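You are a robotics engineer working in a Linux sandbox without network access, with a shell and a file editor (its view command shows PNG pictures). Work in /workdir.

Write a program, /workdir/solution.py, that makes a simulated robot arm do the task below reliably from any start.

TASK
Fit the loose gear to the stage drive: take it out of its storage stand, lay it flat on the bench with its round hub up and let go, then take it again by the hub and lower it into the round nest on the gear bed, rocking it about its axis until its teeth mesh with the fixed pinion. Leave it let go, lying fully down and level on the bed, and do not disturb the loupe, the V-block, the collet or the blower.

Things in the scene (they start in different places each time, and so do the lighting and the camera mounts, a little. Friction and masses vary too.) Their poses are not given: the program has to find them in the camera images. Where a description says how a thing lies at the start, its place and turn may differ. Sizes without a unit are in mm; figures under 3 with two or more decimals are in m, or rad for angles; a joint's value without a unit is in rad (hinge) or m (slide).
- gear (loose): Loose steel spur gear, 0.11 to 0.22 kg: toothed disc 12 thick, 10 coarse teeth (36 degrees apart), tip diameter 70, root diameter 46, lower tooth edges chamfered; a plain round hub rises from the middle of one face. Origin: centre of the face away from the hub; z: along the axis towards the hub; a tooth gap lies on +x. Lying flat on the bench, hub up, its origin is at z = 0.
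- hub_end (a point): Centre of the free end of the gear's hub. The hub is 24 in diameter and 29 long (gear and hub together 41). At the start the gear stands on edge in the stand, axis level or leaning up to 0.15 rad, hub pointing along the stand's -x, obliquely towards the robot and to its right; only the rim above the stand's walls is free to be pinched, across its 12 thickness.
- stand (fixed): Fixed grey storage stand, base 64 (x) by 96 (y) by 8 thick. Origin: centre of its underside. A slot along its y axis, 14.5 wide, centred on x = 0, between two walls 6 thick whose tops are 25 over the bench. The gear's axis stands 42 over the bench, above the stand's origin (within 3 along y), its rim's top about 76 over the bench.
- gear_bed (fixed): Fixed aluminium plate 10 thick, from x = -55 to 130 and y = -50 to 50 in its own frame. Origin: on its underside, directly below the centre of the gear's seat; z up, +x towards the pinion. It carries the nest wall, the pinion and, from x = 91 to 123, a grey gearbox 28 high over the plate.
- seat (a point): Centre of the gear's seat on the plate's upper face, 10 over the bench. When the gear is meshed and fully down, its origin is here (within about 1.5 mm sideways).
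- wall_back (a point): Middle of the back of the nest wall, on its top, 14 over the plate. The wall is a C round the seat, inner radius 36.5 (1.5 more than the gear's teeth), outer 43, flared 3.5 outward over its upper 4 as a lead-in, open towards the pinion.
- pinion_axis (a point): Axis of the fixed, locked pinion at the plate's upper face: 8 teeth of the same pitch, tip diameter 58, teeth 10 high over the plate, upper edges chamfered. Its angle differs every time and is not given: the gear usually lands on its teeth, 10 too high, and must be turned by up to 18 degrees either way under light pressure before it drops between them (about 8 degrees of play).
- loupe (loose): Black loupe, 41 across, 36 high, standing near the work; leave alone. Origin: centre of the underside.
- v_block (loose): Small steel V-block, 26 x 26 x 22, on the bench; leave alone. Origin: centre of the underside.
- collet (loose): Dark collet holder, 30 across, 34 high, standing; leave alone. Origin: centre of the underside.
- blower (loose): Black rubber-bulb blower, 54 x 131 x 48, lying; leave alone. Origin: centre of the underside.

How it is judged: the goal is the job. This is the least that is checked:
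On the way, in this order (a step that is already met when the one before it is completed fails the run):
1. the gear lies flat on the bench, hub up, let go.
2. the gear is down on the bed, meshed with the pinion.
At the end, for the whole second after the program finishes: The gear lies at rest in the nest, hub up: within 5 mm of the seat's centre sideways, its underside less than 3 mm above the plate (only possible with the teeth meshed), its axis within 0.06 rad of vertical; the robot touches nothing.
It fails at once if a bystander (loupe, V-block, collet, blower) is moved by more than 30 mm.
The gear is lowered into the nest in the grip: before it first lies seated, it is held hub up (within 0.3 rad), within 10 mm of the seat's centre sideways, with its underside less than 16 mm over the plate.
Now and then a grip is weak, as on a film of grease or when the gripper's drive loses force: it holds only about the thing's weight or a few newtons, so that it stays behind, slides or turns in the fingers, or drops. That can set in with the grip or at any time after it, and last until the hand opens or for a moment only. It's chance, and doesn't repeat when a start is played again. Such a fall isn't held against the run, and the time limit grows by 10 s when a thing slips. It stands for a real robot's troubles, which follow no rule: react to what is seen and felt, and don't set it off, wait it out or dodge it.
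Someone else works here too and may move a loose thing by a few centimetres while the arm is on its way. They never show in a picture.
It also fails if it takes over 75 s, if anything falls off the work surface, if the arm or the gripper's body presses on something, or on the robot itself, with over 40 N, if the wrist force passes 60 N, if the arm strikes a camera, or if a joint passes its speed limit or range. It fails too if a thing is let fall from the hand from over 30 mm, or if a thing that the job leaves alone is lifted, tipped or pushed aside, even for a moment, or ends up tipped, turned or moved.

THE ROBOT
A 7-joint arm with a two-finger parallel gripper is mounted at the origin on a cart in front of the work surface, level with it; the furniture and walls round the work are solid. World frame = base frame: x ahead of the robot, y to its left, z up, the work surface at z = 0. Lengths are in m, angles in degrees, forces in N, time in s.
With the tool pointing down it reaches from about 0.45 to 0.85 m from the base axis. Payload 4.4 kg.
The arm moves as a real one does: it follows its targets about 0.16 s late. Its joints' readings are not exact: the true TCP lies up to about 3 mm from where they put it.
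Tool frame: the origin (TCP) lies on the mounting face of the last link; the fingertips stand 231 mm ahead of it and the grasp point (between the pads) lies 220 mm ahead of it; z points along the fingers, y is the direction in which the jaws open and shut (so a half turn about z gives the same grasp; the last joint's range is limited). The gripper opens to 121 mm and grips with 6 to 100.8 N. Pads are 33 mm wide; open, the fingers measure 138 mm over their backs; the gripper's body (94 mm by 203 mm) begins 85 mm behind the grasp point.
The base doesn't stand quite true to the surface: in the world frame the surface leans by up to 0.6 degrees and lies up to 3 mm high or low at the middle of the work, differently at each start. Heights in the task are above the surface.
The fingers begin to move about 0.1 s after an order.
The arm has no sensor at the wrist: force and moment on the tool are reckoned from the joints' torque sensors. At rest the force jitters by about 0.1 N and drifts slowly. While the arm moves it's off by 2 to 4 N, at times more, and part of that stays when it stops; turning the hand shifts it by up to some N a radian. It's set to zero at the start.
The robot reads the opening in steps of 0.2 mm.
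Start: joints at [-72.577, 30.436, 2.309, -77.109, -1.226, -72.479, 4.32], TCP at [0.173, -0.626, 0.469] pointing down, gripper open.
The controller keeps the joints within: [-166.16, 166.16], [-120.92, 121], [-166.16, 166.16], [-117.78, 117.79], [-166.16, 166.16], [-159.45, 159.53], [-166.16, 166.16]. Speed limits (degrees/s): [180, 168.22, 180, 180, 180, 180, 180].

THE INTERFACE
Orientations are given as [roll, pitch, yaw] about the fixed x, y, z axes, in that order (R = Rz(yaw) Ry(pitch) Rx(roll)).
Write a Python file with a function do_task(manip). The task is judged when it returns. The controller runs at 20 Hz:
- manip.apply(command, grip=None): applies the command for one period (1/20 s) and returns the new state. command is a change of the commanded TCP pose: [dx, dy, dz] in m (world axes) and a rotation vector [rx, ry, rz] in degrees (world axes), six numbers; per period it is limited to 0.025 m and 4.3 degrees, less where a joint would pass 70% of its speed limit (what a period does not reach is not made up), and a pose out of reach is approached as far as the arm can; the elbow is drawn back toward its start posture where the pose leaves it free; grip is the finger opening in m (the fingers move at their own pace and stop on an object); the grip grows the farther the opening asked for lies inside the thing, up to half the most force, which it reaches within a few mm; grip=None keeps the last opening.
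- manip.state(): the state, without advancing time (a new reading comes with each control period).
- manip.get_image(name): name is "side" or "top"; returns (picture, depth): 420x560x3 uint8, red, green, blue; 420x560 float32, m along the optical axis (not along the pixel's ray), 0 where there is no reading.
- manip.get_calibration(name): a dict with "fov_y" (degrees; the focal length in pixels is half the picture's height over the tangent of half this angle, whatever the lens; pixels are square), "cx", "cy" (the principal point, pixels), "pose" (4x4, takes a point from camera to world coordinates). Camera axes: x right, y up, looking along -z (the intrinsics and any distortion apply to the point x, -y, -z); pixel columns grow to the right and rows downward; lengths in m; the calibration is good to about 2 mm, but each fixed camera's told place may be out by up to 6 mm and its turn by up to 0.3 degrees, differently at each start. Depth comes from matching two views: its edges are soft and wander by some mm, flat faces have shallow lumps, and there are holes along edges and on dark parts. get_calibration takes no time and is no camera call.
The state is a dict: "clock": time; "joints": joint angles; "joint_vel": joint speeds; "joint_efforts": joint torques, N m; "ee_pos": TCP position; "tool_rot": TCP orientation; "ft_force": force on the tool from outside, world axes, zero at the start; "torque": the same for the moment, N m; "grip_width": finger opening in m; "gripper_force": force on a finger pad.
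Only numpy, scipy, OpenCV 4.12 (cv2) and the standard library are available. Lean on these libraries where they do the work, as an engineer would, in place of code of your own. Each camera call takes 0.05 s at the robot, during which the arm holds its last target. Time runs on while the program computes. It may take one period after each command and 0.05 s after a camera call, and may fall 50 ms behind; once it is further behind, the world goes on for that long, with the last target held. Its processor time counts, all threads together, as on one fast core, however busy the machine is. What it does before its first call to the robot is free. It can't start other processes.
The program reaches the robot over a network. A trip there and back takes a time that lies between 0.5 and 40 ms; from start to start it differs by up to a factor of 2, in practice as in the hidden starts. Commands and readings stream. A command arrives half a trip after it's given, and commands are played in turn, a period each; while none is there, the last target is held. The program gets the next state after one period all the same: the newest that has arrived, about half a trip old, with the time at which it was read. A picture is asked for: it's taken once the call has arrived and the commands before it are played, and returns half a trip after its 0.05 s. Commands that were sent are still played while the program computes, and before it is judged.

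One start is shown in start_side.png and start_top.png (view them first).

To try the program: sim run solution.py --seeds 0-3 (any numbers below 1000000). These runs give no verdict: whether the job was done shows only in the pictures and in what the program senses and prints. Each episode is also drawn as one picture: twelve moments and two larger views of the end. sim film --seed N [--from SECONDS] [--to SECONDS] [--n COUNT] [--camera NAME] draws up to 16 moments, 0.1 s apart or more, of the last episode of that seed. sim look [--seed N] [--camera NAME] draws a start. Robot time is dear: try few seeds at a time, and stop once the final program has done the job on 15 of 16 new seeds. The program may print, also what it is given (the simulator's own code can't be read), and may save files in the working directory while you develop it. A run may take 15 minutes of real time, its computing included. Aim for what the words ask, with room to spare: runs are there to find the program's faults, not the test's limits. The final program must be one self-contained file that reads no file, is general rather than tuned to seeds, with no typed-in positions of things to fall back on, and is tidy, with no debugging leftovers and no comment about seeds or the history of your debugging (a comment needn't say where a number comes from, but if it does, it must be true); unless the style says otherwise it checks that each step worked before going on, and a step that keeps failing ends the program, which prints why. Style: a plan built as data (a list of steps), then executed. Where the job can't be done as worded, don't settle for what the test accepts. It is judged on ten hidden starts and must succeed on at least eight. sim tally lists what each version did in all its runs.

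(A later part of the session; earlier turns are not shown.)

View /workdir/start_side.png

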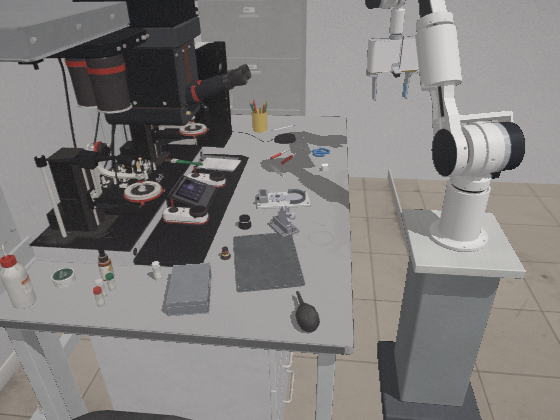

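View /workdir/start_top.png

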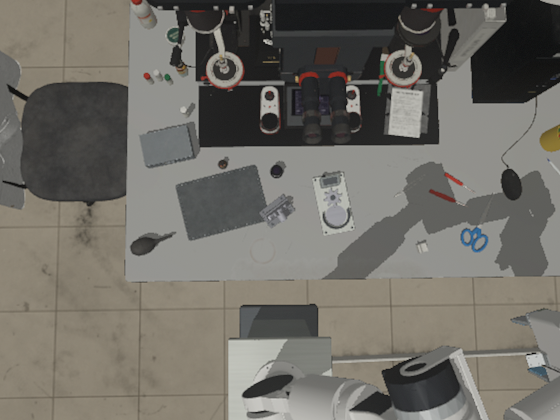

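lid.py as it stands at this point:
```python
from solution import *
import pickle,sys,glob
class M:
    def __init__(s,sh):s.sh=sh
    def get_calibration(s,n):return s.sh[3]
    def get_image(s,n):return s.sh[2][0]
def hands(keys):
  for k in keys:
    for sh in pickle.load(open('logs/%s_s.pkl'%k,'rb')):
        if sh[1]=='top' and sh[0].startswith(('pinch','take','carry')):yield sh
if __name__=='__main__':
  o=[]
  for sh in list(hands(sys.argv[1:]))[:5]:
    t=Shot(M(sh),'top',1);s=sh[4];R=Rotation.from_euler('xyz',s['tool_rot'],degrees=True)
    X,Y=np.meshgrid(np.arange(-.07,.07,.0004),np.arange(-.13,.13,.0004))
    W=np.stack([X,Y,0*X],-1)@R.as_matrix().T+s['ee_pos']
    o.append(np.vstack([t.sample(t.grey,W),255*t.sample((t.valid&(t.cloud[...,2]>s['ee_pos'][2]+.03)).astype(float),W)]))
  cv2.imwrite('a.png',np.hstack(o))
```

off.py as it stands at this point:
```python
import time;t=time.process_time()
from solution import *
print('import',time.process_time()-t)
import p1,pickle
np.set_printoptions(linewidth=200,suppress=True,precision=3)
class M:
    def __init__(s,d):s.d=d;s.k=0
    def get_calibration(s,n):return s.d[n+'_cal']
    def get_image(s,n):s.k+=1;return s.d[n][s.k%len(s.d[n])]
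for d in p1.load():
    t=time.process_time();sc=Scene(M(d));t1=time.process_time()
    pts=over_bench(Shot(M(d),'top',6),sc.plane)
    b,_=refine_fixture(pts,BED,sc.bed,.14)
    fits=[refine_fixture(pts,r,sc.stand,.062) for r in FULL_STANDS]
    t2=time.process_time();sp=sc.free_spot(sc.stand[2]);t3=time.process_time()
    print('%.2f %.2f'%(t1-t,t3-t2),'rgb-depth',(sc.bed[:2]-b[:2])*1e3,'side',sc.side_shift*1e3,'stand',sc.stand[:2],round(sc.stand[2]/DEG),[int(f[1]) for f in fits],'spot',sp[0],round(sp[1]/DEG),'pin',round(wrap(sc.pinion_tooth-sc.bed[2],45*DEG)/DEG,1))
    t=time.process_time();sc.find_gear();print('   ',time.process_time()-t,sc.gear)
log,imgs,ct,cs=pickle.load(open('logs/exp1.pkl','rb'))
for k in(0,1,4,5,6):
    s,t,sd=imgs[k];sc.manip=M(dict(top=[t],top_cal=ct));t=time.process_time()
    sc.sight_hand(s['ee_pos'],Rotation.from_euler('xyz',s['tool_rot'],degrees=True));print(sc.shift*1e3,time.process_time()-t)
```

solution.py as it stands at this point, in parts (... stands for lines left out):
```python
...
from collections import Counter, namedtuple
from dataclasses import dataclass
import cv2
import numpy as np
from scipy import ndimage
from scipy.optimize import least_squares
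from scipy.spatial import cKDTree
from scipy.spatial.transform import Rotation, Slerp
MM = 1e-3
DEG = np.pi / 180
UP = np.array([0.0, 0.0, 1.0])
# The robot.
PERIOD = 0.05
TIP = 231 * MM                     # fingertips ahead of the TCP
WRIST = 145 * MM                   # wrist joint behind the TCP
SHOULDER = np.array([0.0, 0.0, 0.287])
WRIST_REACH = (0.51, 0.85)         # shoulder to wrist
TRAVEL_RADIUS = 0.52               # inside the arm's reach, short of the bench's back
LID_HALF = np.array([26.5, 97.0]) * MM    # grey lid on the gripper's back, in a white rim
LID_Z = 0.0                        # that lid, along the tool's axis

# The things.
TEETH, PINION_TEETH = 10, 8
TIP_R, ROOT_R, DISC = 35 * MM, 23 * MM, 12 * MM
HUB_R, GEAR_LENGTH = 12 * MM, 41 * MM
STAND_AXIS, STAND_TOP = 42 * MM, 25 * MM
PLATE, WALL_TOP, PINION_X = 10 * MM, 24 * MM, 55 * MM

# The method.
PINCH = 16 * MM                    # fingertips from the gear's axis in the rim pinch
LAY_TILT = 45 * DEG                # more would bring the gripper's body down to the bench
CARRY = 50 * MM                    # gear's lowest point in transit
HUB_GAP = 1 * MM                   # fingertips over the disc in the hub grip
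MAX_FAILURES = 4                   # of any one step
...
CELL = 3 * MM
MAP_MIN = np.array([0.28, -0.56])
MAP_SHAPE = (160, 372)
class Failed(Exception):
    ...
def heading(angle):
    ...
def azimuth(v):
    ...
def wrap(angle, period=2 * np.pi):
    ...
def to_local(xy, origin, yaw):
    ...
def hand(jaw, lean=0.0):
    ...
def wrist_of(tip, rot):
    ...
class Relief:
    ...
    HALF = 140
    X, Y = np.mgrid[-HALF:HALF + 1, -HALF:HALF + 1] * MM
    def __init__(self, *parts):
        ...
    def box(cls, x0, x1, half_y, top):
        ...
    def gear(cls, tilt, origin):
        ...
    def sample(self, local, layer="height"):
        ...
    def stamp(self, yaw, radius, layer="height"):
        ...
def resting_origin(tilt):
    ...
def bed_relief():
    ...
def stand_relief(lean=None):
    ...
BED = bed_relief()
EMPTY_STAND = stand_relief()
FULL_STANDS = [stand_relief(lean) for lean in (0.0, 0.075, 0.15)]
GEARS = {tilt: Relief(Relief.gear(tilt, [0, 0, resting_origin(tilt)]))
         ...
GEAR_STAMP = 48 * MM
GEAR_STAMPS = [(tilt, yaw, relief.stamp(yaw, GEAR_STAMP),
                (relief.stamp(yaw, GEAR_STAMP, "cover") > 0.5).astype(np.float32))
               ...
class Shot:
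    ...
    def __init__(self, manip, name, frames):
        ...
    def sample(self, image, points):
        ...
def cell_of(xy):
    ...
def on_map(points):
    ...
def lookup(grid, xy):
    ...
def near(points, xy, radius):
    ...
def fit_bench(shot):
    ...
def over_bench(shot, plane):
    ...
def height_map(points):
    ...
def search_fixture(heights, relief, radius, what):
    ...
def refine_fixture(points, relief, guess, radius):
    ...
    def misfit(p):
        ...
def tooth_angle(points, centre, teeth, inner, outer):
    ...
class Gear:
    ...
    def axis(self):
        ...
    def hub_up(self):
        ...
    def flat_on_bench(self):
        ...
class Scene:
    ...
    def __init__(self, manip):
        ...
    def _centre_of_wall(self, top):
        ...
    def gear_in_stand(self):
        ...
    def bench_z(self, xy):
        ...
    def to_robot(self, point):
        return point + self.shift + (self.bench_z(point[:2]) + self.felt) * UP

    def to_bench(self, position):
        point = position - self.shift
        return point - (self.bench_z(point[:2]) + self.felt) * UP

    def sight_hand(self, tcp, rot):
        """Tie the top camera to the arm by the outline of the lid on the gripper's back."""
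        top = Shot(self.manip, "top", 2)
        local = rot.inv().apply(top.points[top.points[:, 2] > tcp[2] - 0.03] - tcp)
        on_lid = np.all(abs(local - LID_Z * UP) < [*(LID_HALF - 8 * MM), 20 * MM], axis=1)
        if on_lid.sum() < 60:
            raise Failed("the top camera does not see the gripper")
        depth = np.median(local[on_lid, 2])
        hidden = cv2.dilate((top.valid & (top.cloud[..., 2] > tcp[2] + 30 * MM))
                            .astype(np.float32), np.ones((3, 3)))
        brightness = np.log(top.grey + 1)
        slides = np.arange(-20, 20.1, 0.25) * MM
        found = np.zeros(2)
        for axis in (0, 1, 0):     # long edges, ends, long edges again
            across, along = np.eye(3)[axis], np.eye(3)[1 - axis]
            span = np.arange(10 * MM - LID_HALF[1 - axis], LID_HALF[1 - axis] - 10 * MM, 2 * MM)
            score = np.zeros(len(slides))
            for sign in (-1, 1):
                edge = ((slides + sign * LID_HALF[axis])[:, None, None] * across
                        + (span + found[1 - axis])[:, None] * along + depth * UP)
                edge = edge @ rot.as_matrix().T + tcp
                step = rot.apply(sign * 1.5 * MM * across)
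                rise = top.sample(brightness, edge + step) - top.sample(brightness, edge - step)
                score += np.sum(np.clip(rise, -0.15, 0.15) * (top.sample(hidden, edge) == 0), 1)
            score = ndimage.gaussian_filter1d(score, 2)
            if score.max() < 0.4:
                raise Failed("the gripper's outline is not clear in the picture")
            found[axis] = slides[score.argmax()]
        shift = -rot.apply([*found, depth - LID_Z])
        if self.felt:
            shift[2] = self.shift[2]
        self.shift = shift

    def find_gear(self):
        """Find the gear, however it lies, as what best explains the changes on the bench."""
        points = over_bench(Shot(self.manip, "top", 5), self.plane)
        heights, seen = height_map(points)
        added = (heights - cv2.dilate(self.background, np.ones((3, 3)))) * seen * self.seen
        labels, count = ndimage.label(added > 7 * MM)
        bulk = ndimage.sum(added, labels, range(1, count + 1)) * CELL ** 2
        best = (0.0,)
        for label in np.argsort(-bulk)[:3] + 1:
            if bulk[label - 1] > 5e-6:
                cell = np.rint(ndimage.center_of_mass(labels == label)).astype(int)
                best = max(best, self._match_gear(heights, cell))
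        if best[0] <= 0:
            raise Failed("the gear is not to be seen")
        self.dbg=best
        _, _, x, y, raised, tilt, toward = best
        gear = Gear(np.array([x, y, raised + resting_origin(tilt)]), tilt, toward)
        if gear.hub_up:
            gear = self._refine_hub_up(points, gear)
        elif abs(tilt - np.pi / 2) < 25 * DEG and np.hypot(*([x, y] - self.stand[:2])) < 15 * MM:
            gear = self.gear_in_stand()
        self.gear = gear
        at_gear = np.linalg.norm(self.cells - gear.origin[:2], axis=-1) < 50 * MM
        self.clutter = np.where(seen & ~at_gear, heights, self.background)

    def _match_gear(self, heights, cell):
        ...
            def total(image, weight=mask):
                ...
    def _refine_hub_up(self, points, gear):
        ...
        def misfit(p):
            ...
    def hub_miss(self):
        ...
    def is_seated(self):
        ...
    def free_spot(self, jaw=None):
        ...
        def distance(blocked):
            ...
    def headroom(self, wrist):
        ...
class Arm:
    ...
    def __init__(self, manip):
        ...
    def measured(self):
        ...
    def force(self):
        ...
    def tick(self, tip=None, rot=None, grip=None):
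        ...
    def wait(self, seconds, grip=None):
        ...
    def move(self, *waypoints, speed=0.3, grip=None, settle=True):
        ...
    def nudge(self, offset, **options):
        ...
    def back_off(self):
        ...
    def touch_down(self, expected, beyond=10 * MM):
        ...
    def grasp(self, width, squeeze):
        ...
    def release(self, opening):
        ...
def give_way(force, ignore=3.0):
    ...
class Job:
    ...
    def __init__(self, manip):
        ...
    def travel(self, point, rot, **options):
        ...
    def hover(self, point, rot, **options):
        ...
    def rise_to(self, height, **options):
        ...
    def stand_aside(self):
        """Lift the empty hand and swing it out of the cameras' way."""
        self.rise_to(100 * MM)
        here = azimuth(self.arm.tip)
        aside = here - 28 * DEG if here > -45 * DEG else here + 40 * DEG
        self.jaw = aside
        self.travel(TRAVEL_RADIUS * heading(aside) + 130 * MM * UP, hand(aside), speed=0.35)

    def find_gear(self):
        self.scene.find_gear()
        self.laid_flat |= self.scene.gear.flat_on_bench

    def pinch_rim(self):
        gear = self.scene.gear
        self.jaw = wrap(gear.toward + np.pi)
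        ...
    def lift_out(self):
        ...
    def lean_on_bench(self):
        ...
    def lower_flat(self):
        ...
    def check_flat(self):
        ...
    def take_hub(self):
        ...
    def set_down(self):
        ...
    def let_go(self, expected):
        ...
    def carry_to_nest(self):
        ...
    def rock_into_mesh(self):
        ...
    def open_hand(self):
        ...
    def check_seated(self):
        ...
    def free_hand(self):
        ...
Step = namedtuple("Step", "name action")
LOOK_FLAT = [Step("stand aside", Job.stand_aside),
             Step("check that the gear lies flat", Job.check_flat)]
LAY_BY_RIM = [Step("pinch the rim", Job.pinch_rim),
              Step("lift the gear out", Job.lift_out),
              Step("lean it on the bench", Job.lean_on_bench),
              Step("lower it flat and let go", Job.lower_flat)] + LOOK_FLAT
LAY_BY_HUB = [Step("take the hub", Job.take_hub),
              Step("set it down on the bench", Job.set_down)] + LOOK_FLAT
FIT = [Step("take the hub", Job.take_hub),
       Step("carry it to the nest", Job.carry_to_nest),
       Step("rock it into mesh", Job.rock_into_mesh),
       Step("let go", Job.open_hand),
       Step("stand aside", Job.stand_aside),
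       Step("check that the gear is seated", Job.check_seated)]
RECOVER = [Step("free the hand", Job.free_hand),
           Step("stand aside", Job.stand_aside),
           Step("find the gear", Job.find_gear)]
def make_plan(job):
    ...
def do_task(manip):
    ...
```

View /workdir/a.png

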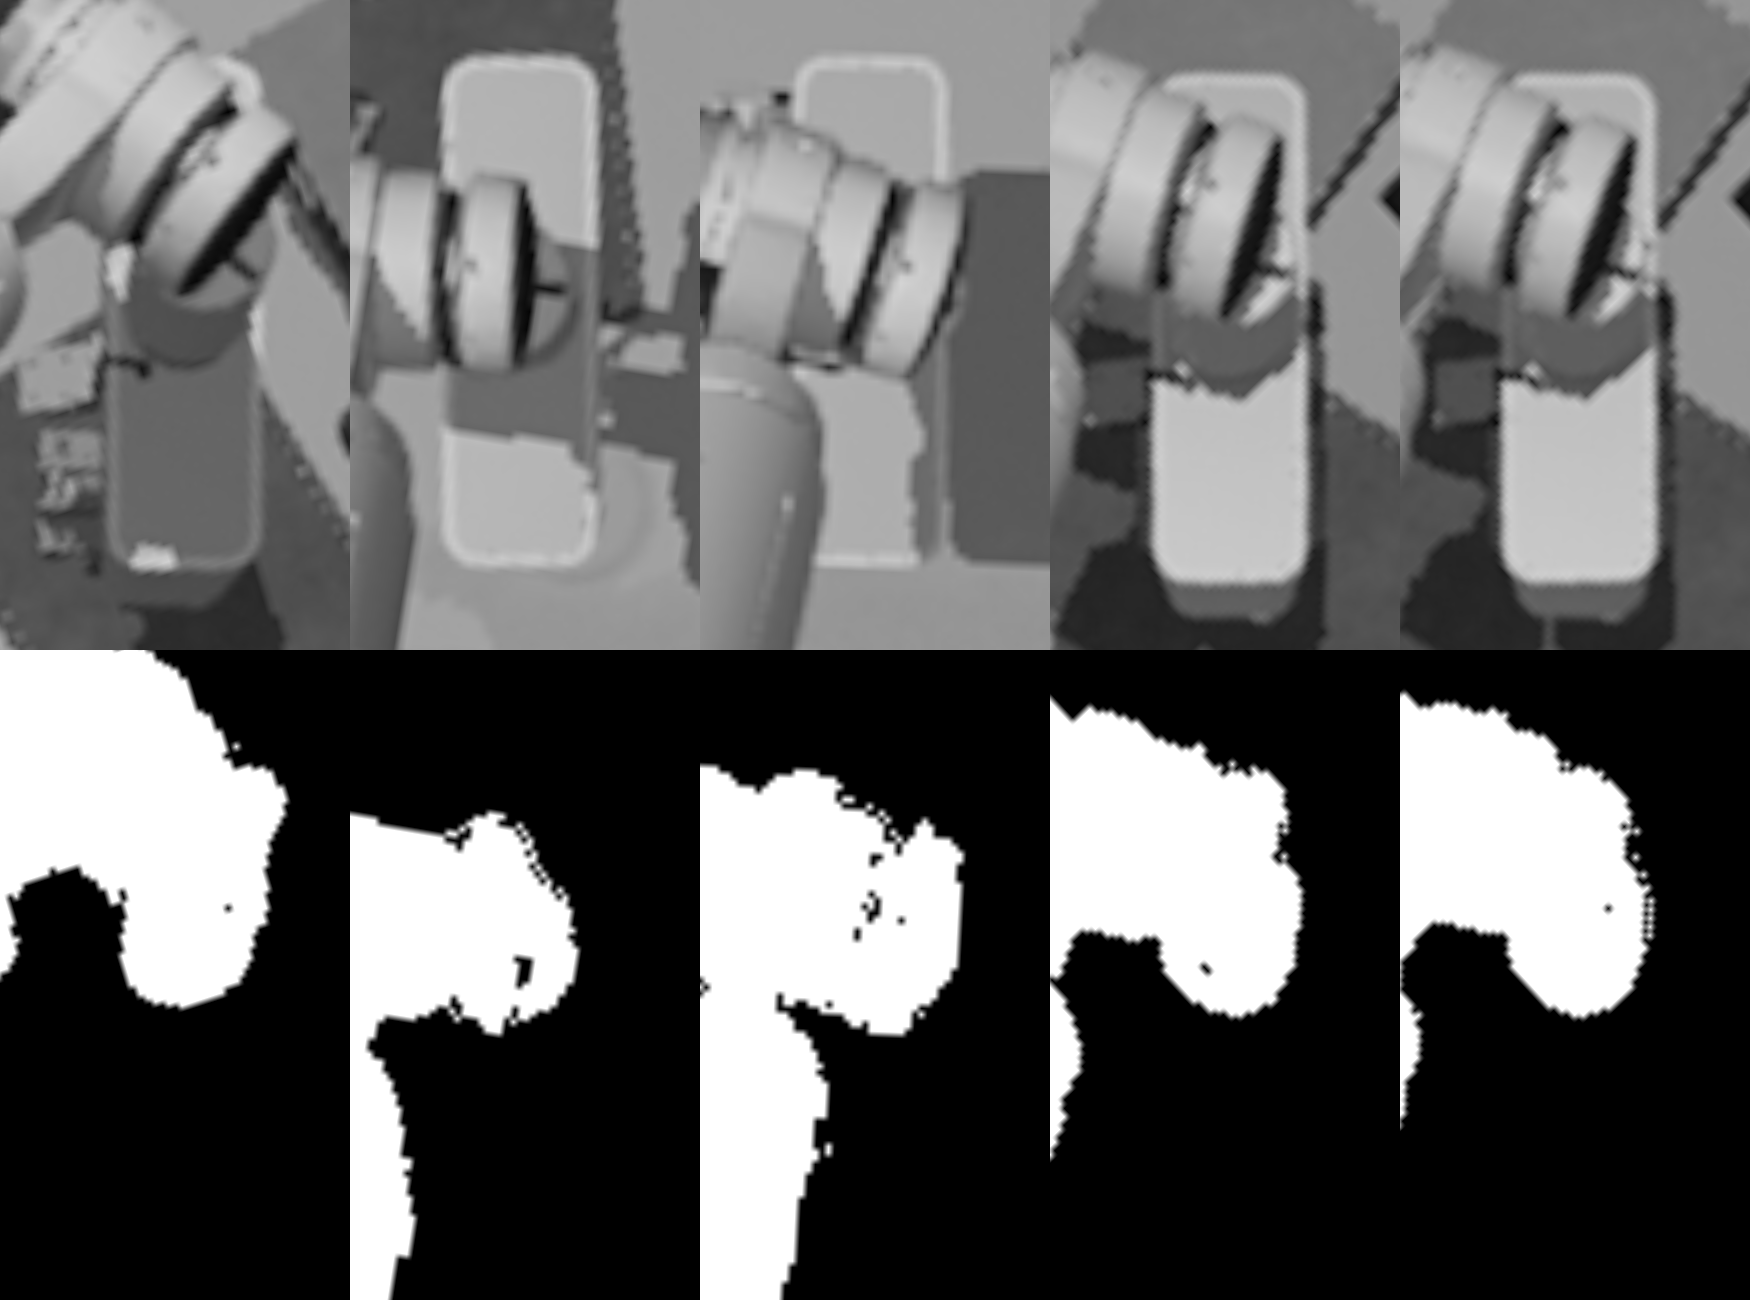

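```bash
cd /workdir; python3 - <<'E'
s=open('solution.py').read()
a=s.index("    def sight_hand");b=s.index("    def find_gear(self):\n        \"\"\"Find")
s=s[:a]+'''    def sight_hand(self, tcp, rot):
        """Tie the top camera to the arm by the white rim round the back of the gripper."""
        top = Shot(self.manip, "top", 2)
        local = rot.inv().apply(top.points[top.points[:, 2] > tcp[2] - 30 * MM] - tcp)
        on_back = np.all(abs(local) < [*(BACK_HALF - 12 * MM), 20 * MM], axis=1)
        if on_back.sum() < 40:
            raise Failed("the top camera does not see the gripper")
        depth = np.median(local[on_back, 2])
        over = np.where(top.valid, top.cloud[..., 2] - tcp[2] + depth, -1.0)
        hidden = cv2.dilate((over > 25 * MM).astype(np.float32), np.ones((3, 3)))
        raised = (over > -15 * MM).astype(np.float32)
        brightness = np.log(top.grey + 1)
        slides = np.arange(-22, 22.1, 0.25) * MM
        found = np.zeros(2)
        for axis in (0, 1, 0):     # long edges, ends, long edges again
            across, along = rot.apply(np.eye(3)[[axis, 1 - axis]])
            span = np.arange(-1, 1, 0.04) * (BACK_HALF[1 - axis] - 14 * MM) + found[1 - axis]
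            score = np.zeros(len(slides))
            for sign in (-1, 1):
                edge = (tcp + depth * rot.apply(UP) + span[:, None] * along
                        + (slides + sign * BACK_HALF[axis])[:, None, None] * across)

                def fall(image, inset, step):
                    inner, outer = (top.sample(image, edge - sign * d * across)
                                    for d in (inset + step, inset - step))
                    return inner - outer

                outline = fall(brightness, 0, 1.5 * MM)
                inline = -fall(brightness, BACK_RIM, 1.5 * MM)
                votes = (outline / (abs(outline) + 0.3) + inline / (abs(inline) + 0.3)
                         + 0.3 * fall(raised, 0, 5 * MM))
                score += np.mean(votes * (top.sample(hidden, edge) == 0), axis=1)
            score = ndimage.gaussian_filter1d(score, 2)
            self.dbg2=getattr(self,'dbg2',[])[-2:]+[score.max()]
            if score.max() < 0.12:
                raise Failed("the gripper's outline is not clear in the picture")
            found[axis] = slides[score.argmax()]
        shift = -rot.apply([*found, depth])
        if self.felt:
            shift[2] = self.shift[2]
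        self.shift = shift

'''+s[b:]
a=s.index("LID_HALF =");b=s.index("\n# The things")
s=s[:a]+'''BACK_HALF = np.array([31.0, 101.5]) * MM    # the gripper's flat back, level with the TCP
BACK_RIM = 4.5 * MM                # the white rim round it
'''+s[b:]
open('solution.py','w').write(s)
E
cat > lid2.py <<'E'
from lid import *
np.set_printoptions(linewidth=200,suppress=True,precision=2)
sc=Scene.__new__(Scene);sc.felt=0
def one(sh):
    s=sh[4];sc.manip=M(sh);sc.sight_hand(s['ee_pos'],Rotation.from_euler('xyz',s['tool_rot'],degrees=True));print(sh[0],s['ee_pos'],sc.shift*1e3,np.array(getattr(sc,'dbg2',0)))
for k in sys.argv[1:]:
    for sh in hands([k]):one(sh)
log,imgs,ct,cs=pickle.load(open('logs/exp1.pkl','rb'))
for k in(0,1,4,5,6):one(('exp','top',[imgs[k][1]],ct,imgs[k][0]))
S=[sh for sh in pickle.load(open('logs/410489_s.pkl','rb')) if sh[1]=='top' and not sh[0].startswith(('pinch','take','carry'))]
T=[Shot(M(sh),'top',1) for sh in S];pl=fit_bench(T[0]);H=[height_map(over_bench(t,pl))[0] for t in T]
cv2.imwrite('a.png',cv2.resize(np.vstack([cv2.applyColorMap(np.clip((h+.008)/.03*255,0,255).astype(np.uint8),cv2.COLORMAP_TURBO) for h in H]),None,fx=3.5,fy=3.5))
B=[cv2.GaussianBlur(h,(0,0),3)[30:120,290:320] for h in H];print(B[0].std(),(B[0]-B[1]).std(),(B[0]-B[2]).std())
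E
python3 lid2.py 410489 414446
```

View /workdir/a.png

```text
pinch the rim [0.57 0.22 0.34] [-4.67 -2.12 -3.97] [0.96 1.2  0.93]
take the hub [0.49 0.07 0.29] [-4.86 -3.2  -3.18] [1.18 1.64 1.18]
carry it to the nest [ 0.49 -0.12  0.29] [-4.98 -2.55 -3.01] [0.49 1.56 0.53]
pinch the rim [0.59 0.19 0.33] [-0.58  1.93  0.38] [1.2  1.78 1.26]
pinch the rim [0.59 0.19 0.33] [-0.04  1.41  0.38] [1.24 1.76 1.23]
pinch the rim [0.59 0.19 0.33] [-0.39  1.4   0.64] [1.33 1.79 1.3 ]
pinch the rim [0.59 0.19 0.33] [-0.39  1.4   0.68] [1.31 1.83 1.27]
exp [ 0.48 -0.3   0.42] [ 2.26 -7.08  3.49] [0.54 0.99 0.51]
exp [0.52 0.1  0.38] [ 2.68 -7.87  2.61] [1.58 0.89 1.5 ]
exp [0.5  0.   0.38] [ 2.5  -8.    2.77] [1.13 1.75 1.11]
exp [ 0.48 -0.    0.25] [ 2.5  -8.25  2.86] [0.81 1.39 0.8 ]
exp [ 0.48 -0.    0.32] [ 3.   -8.    2.72] [0.89 1.53 0.85]
0.0049517704 0.00031153343 0.00046176388
```

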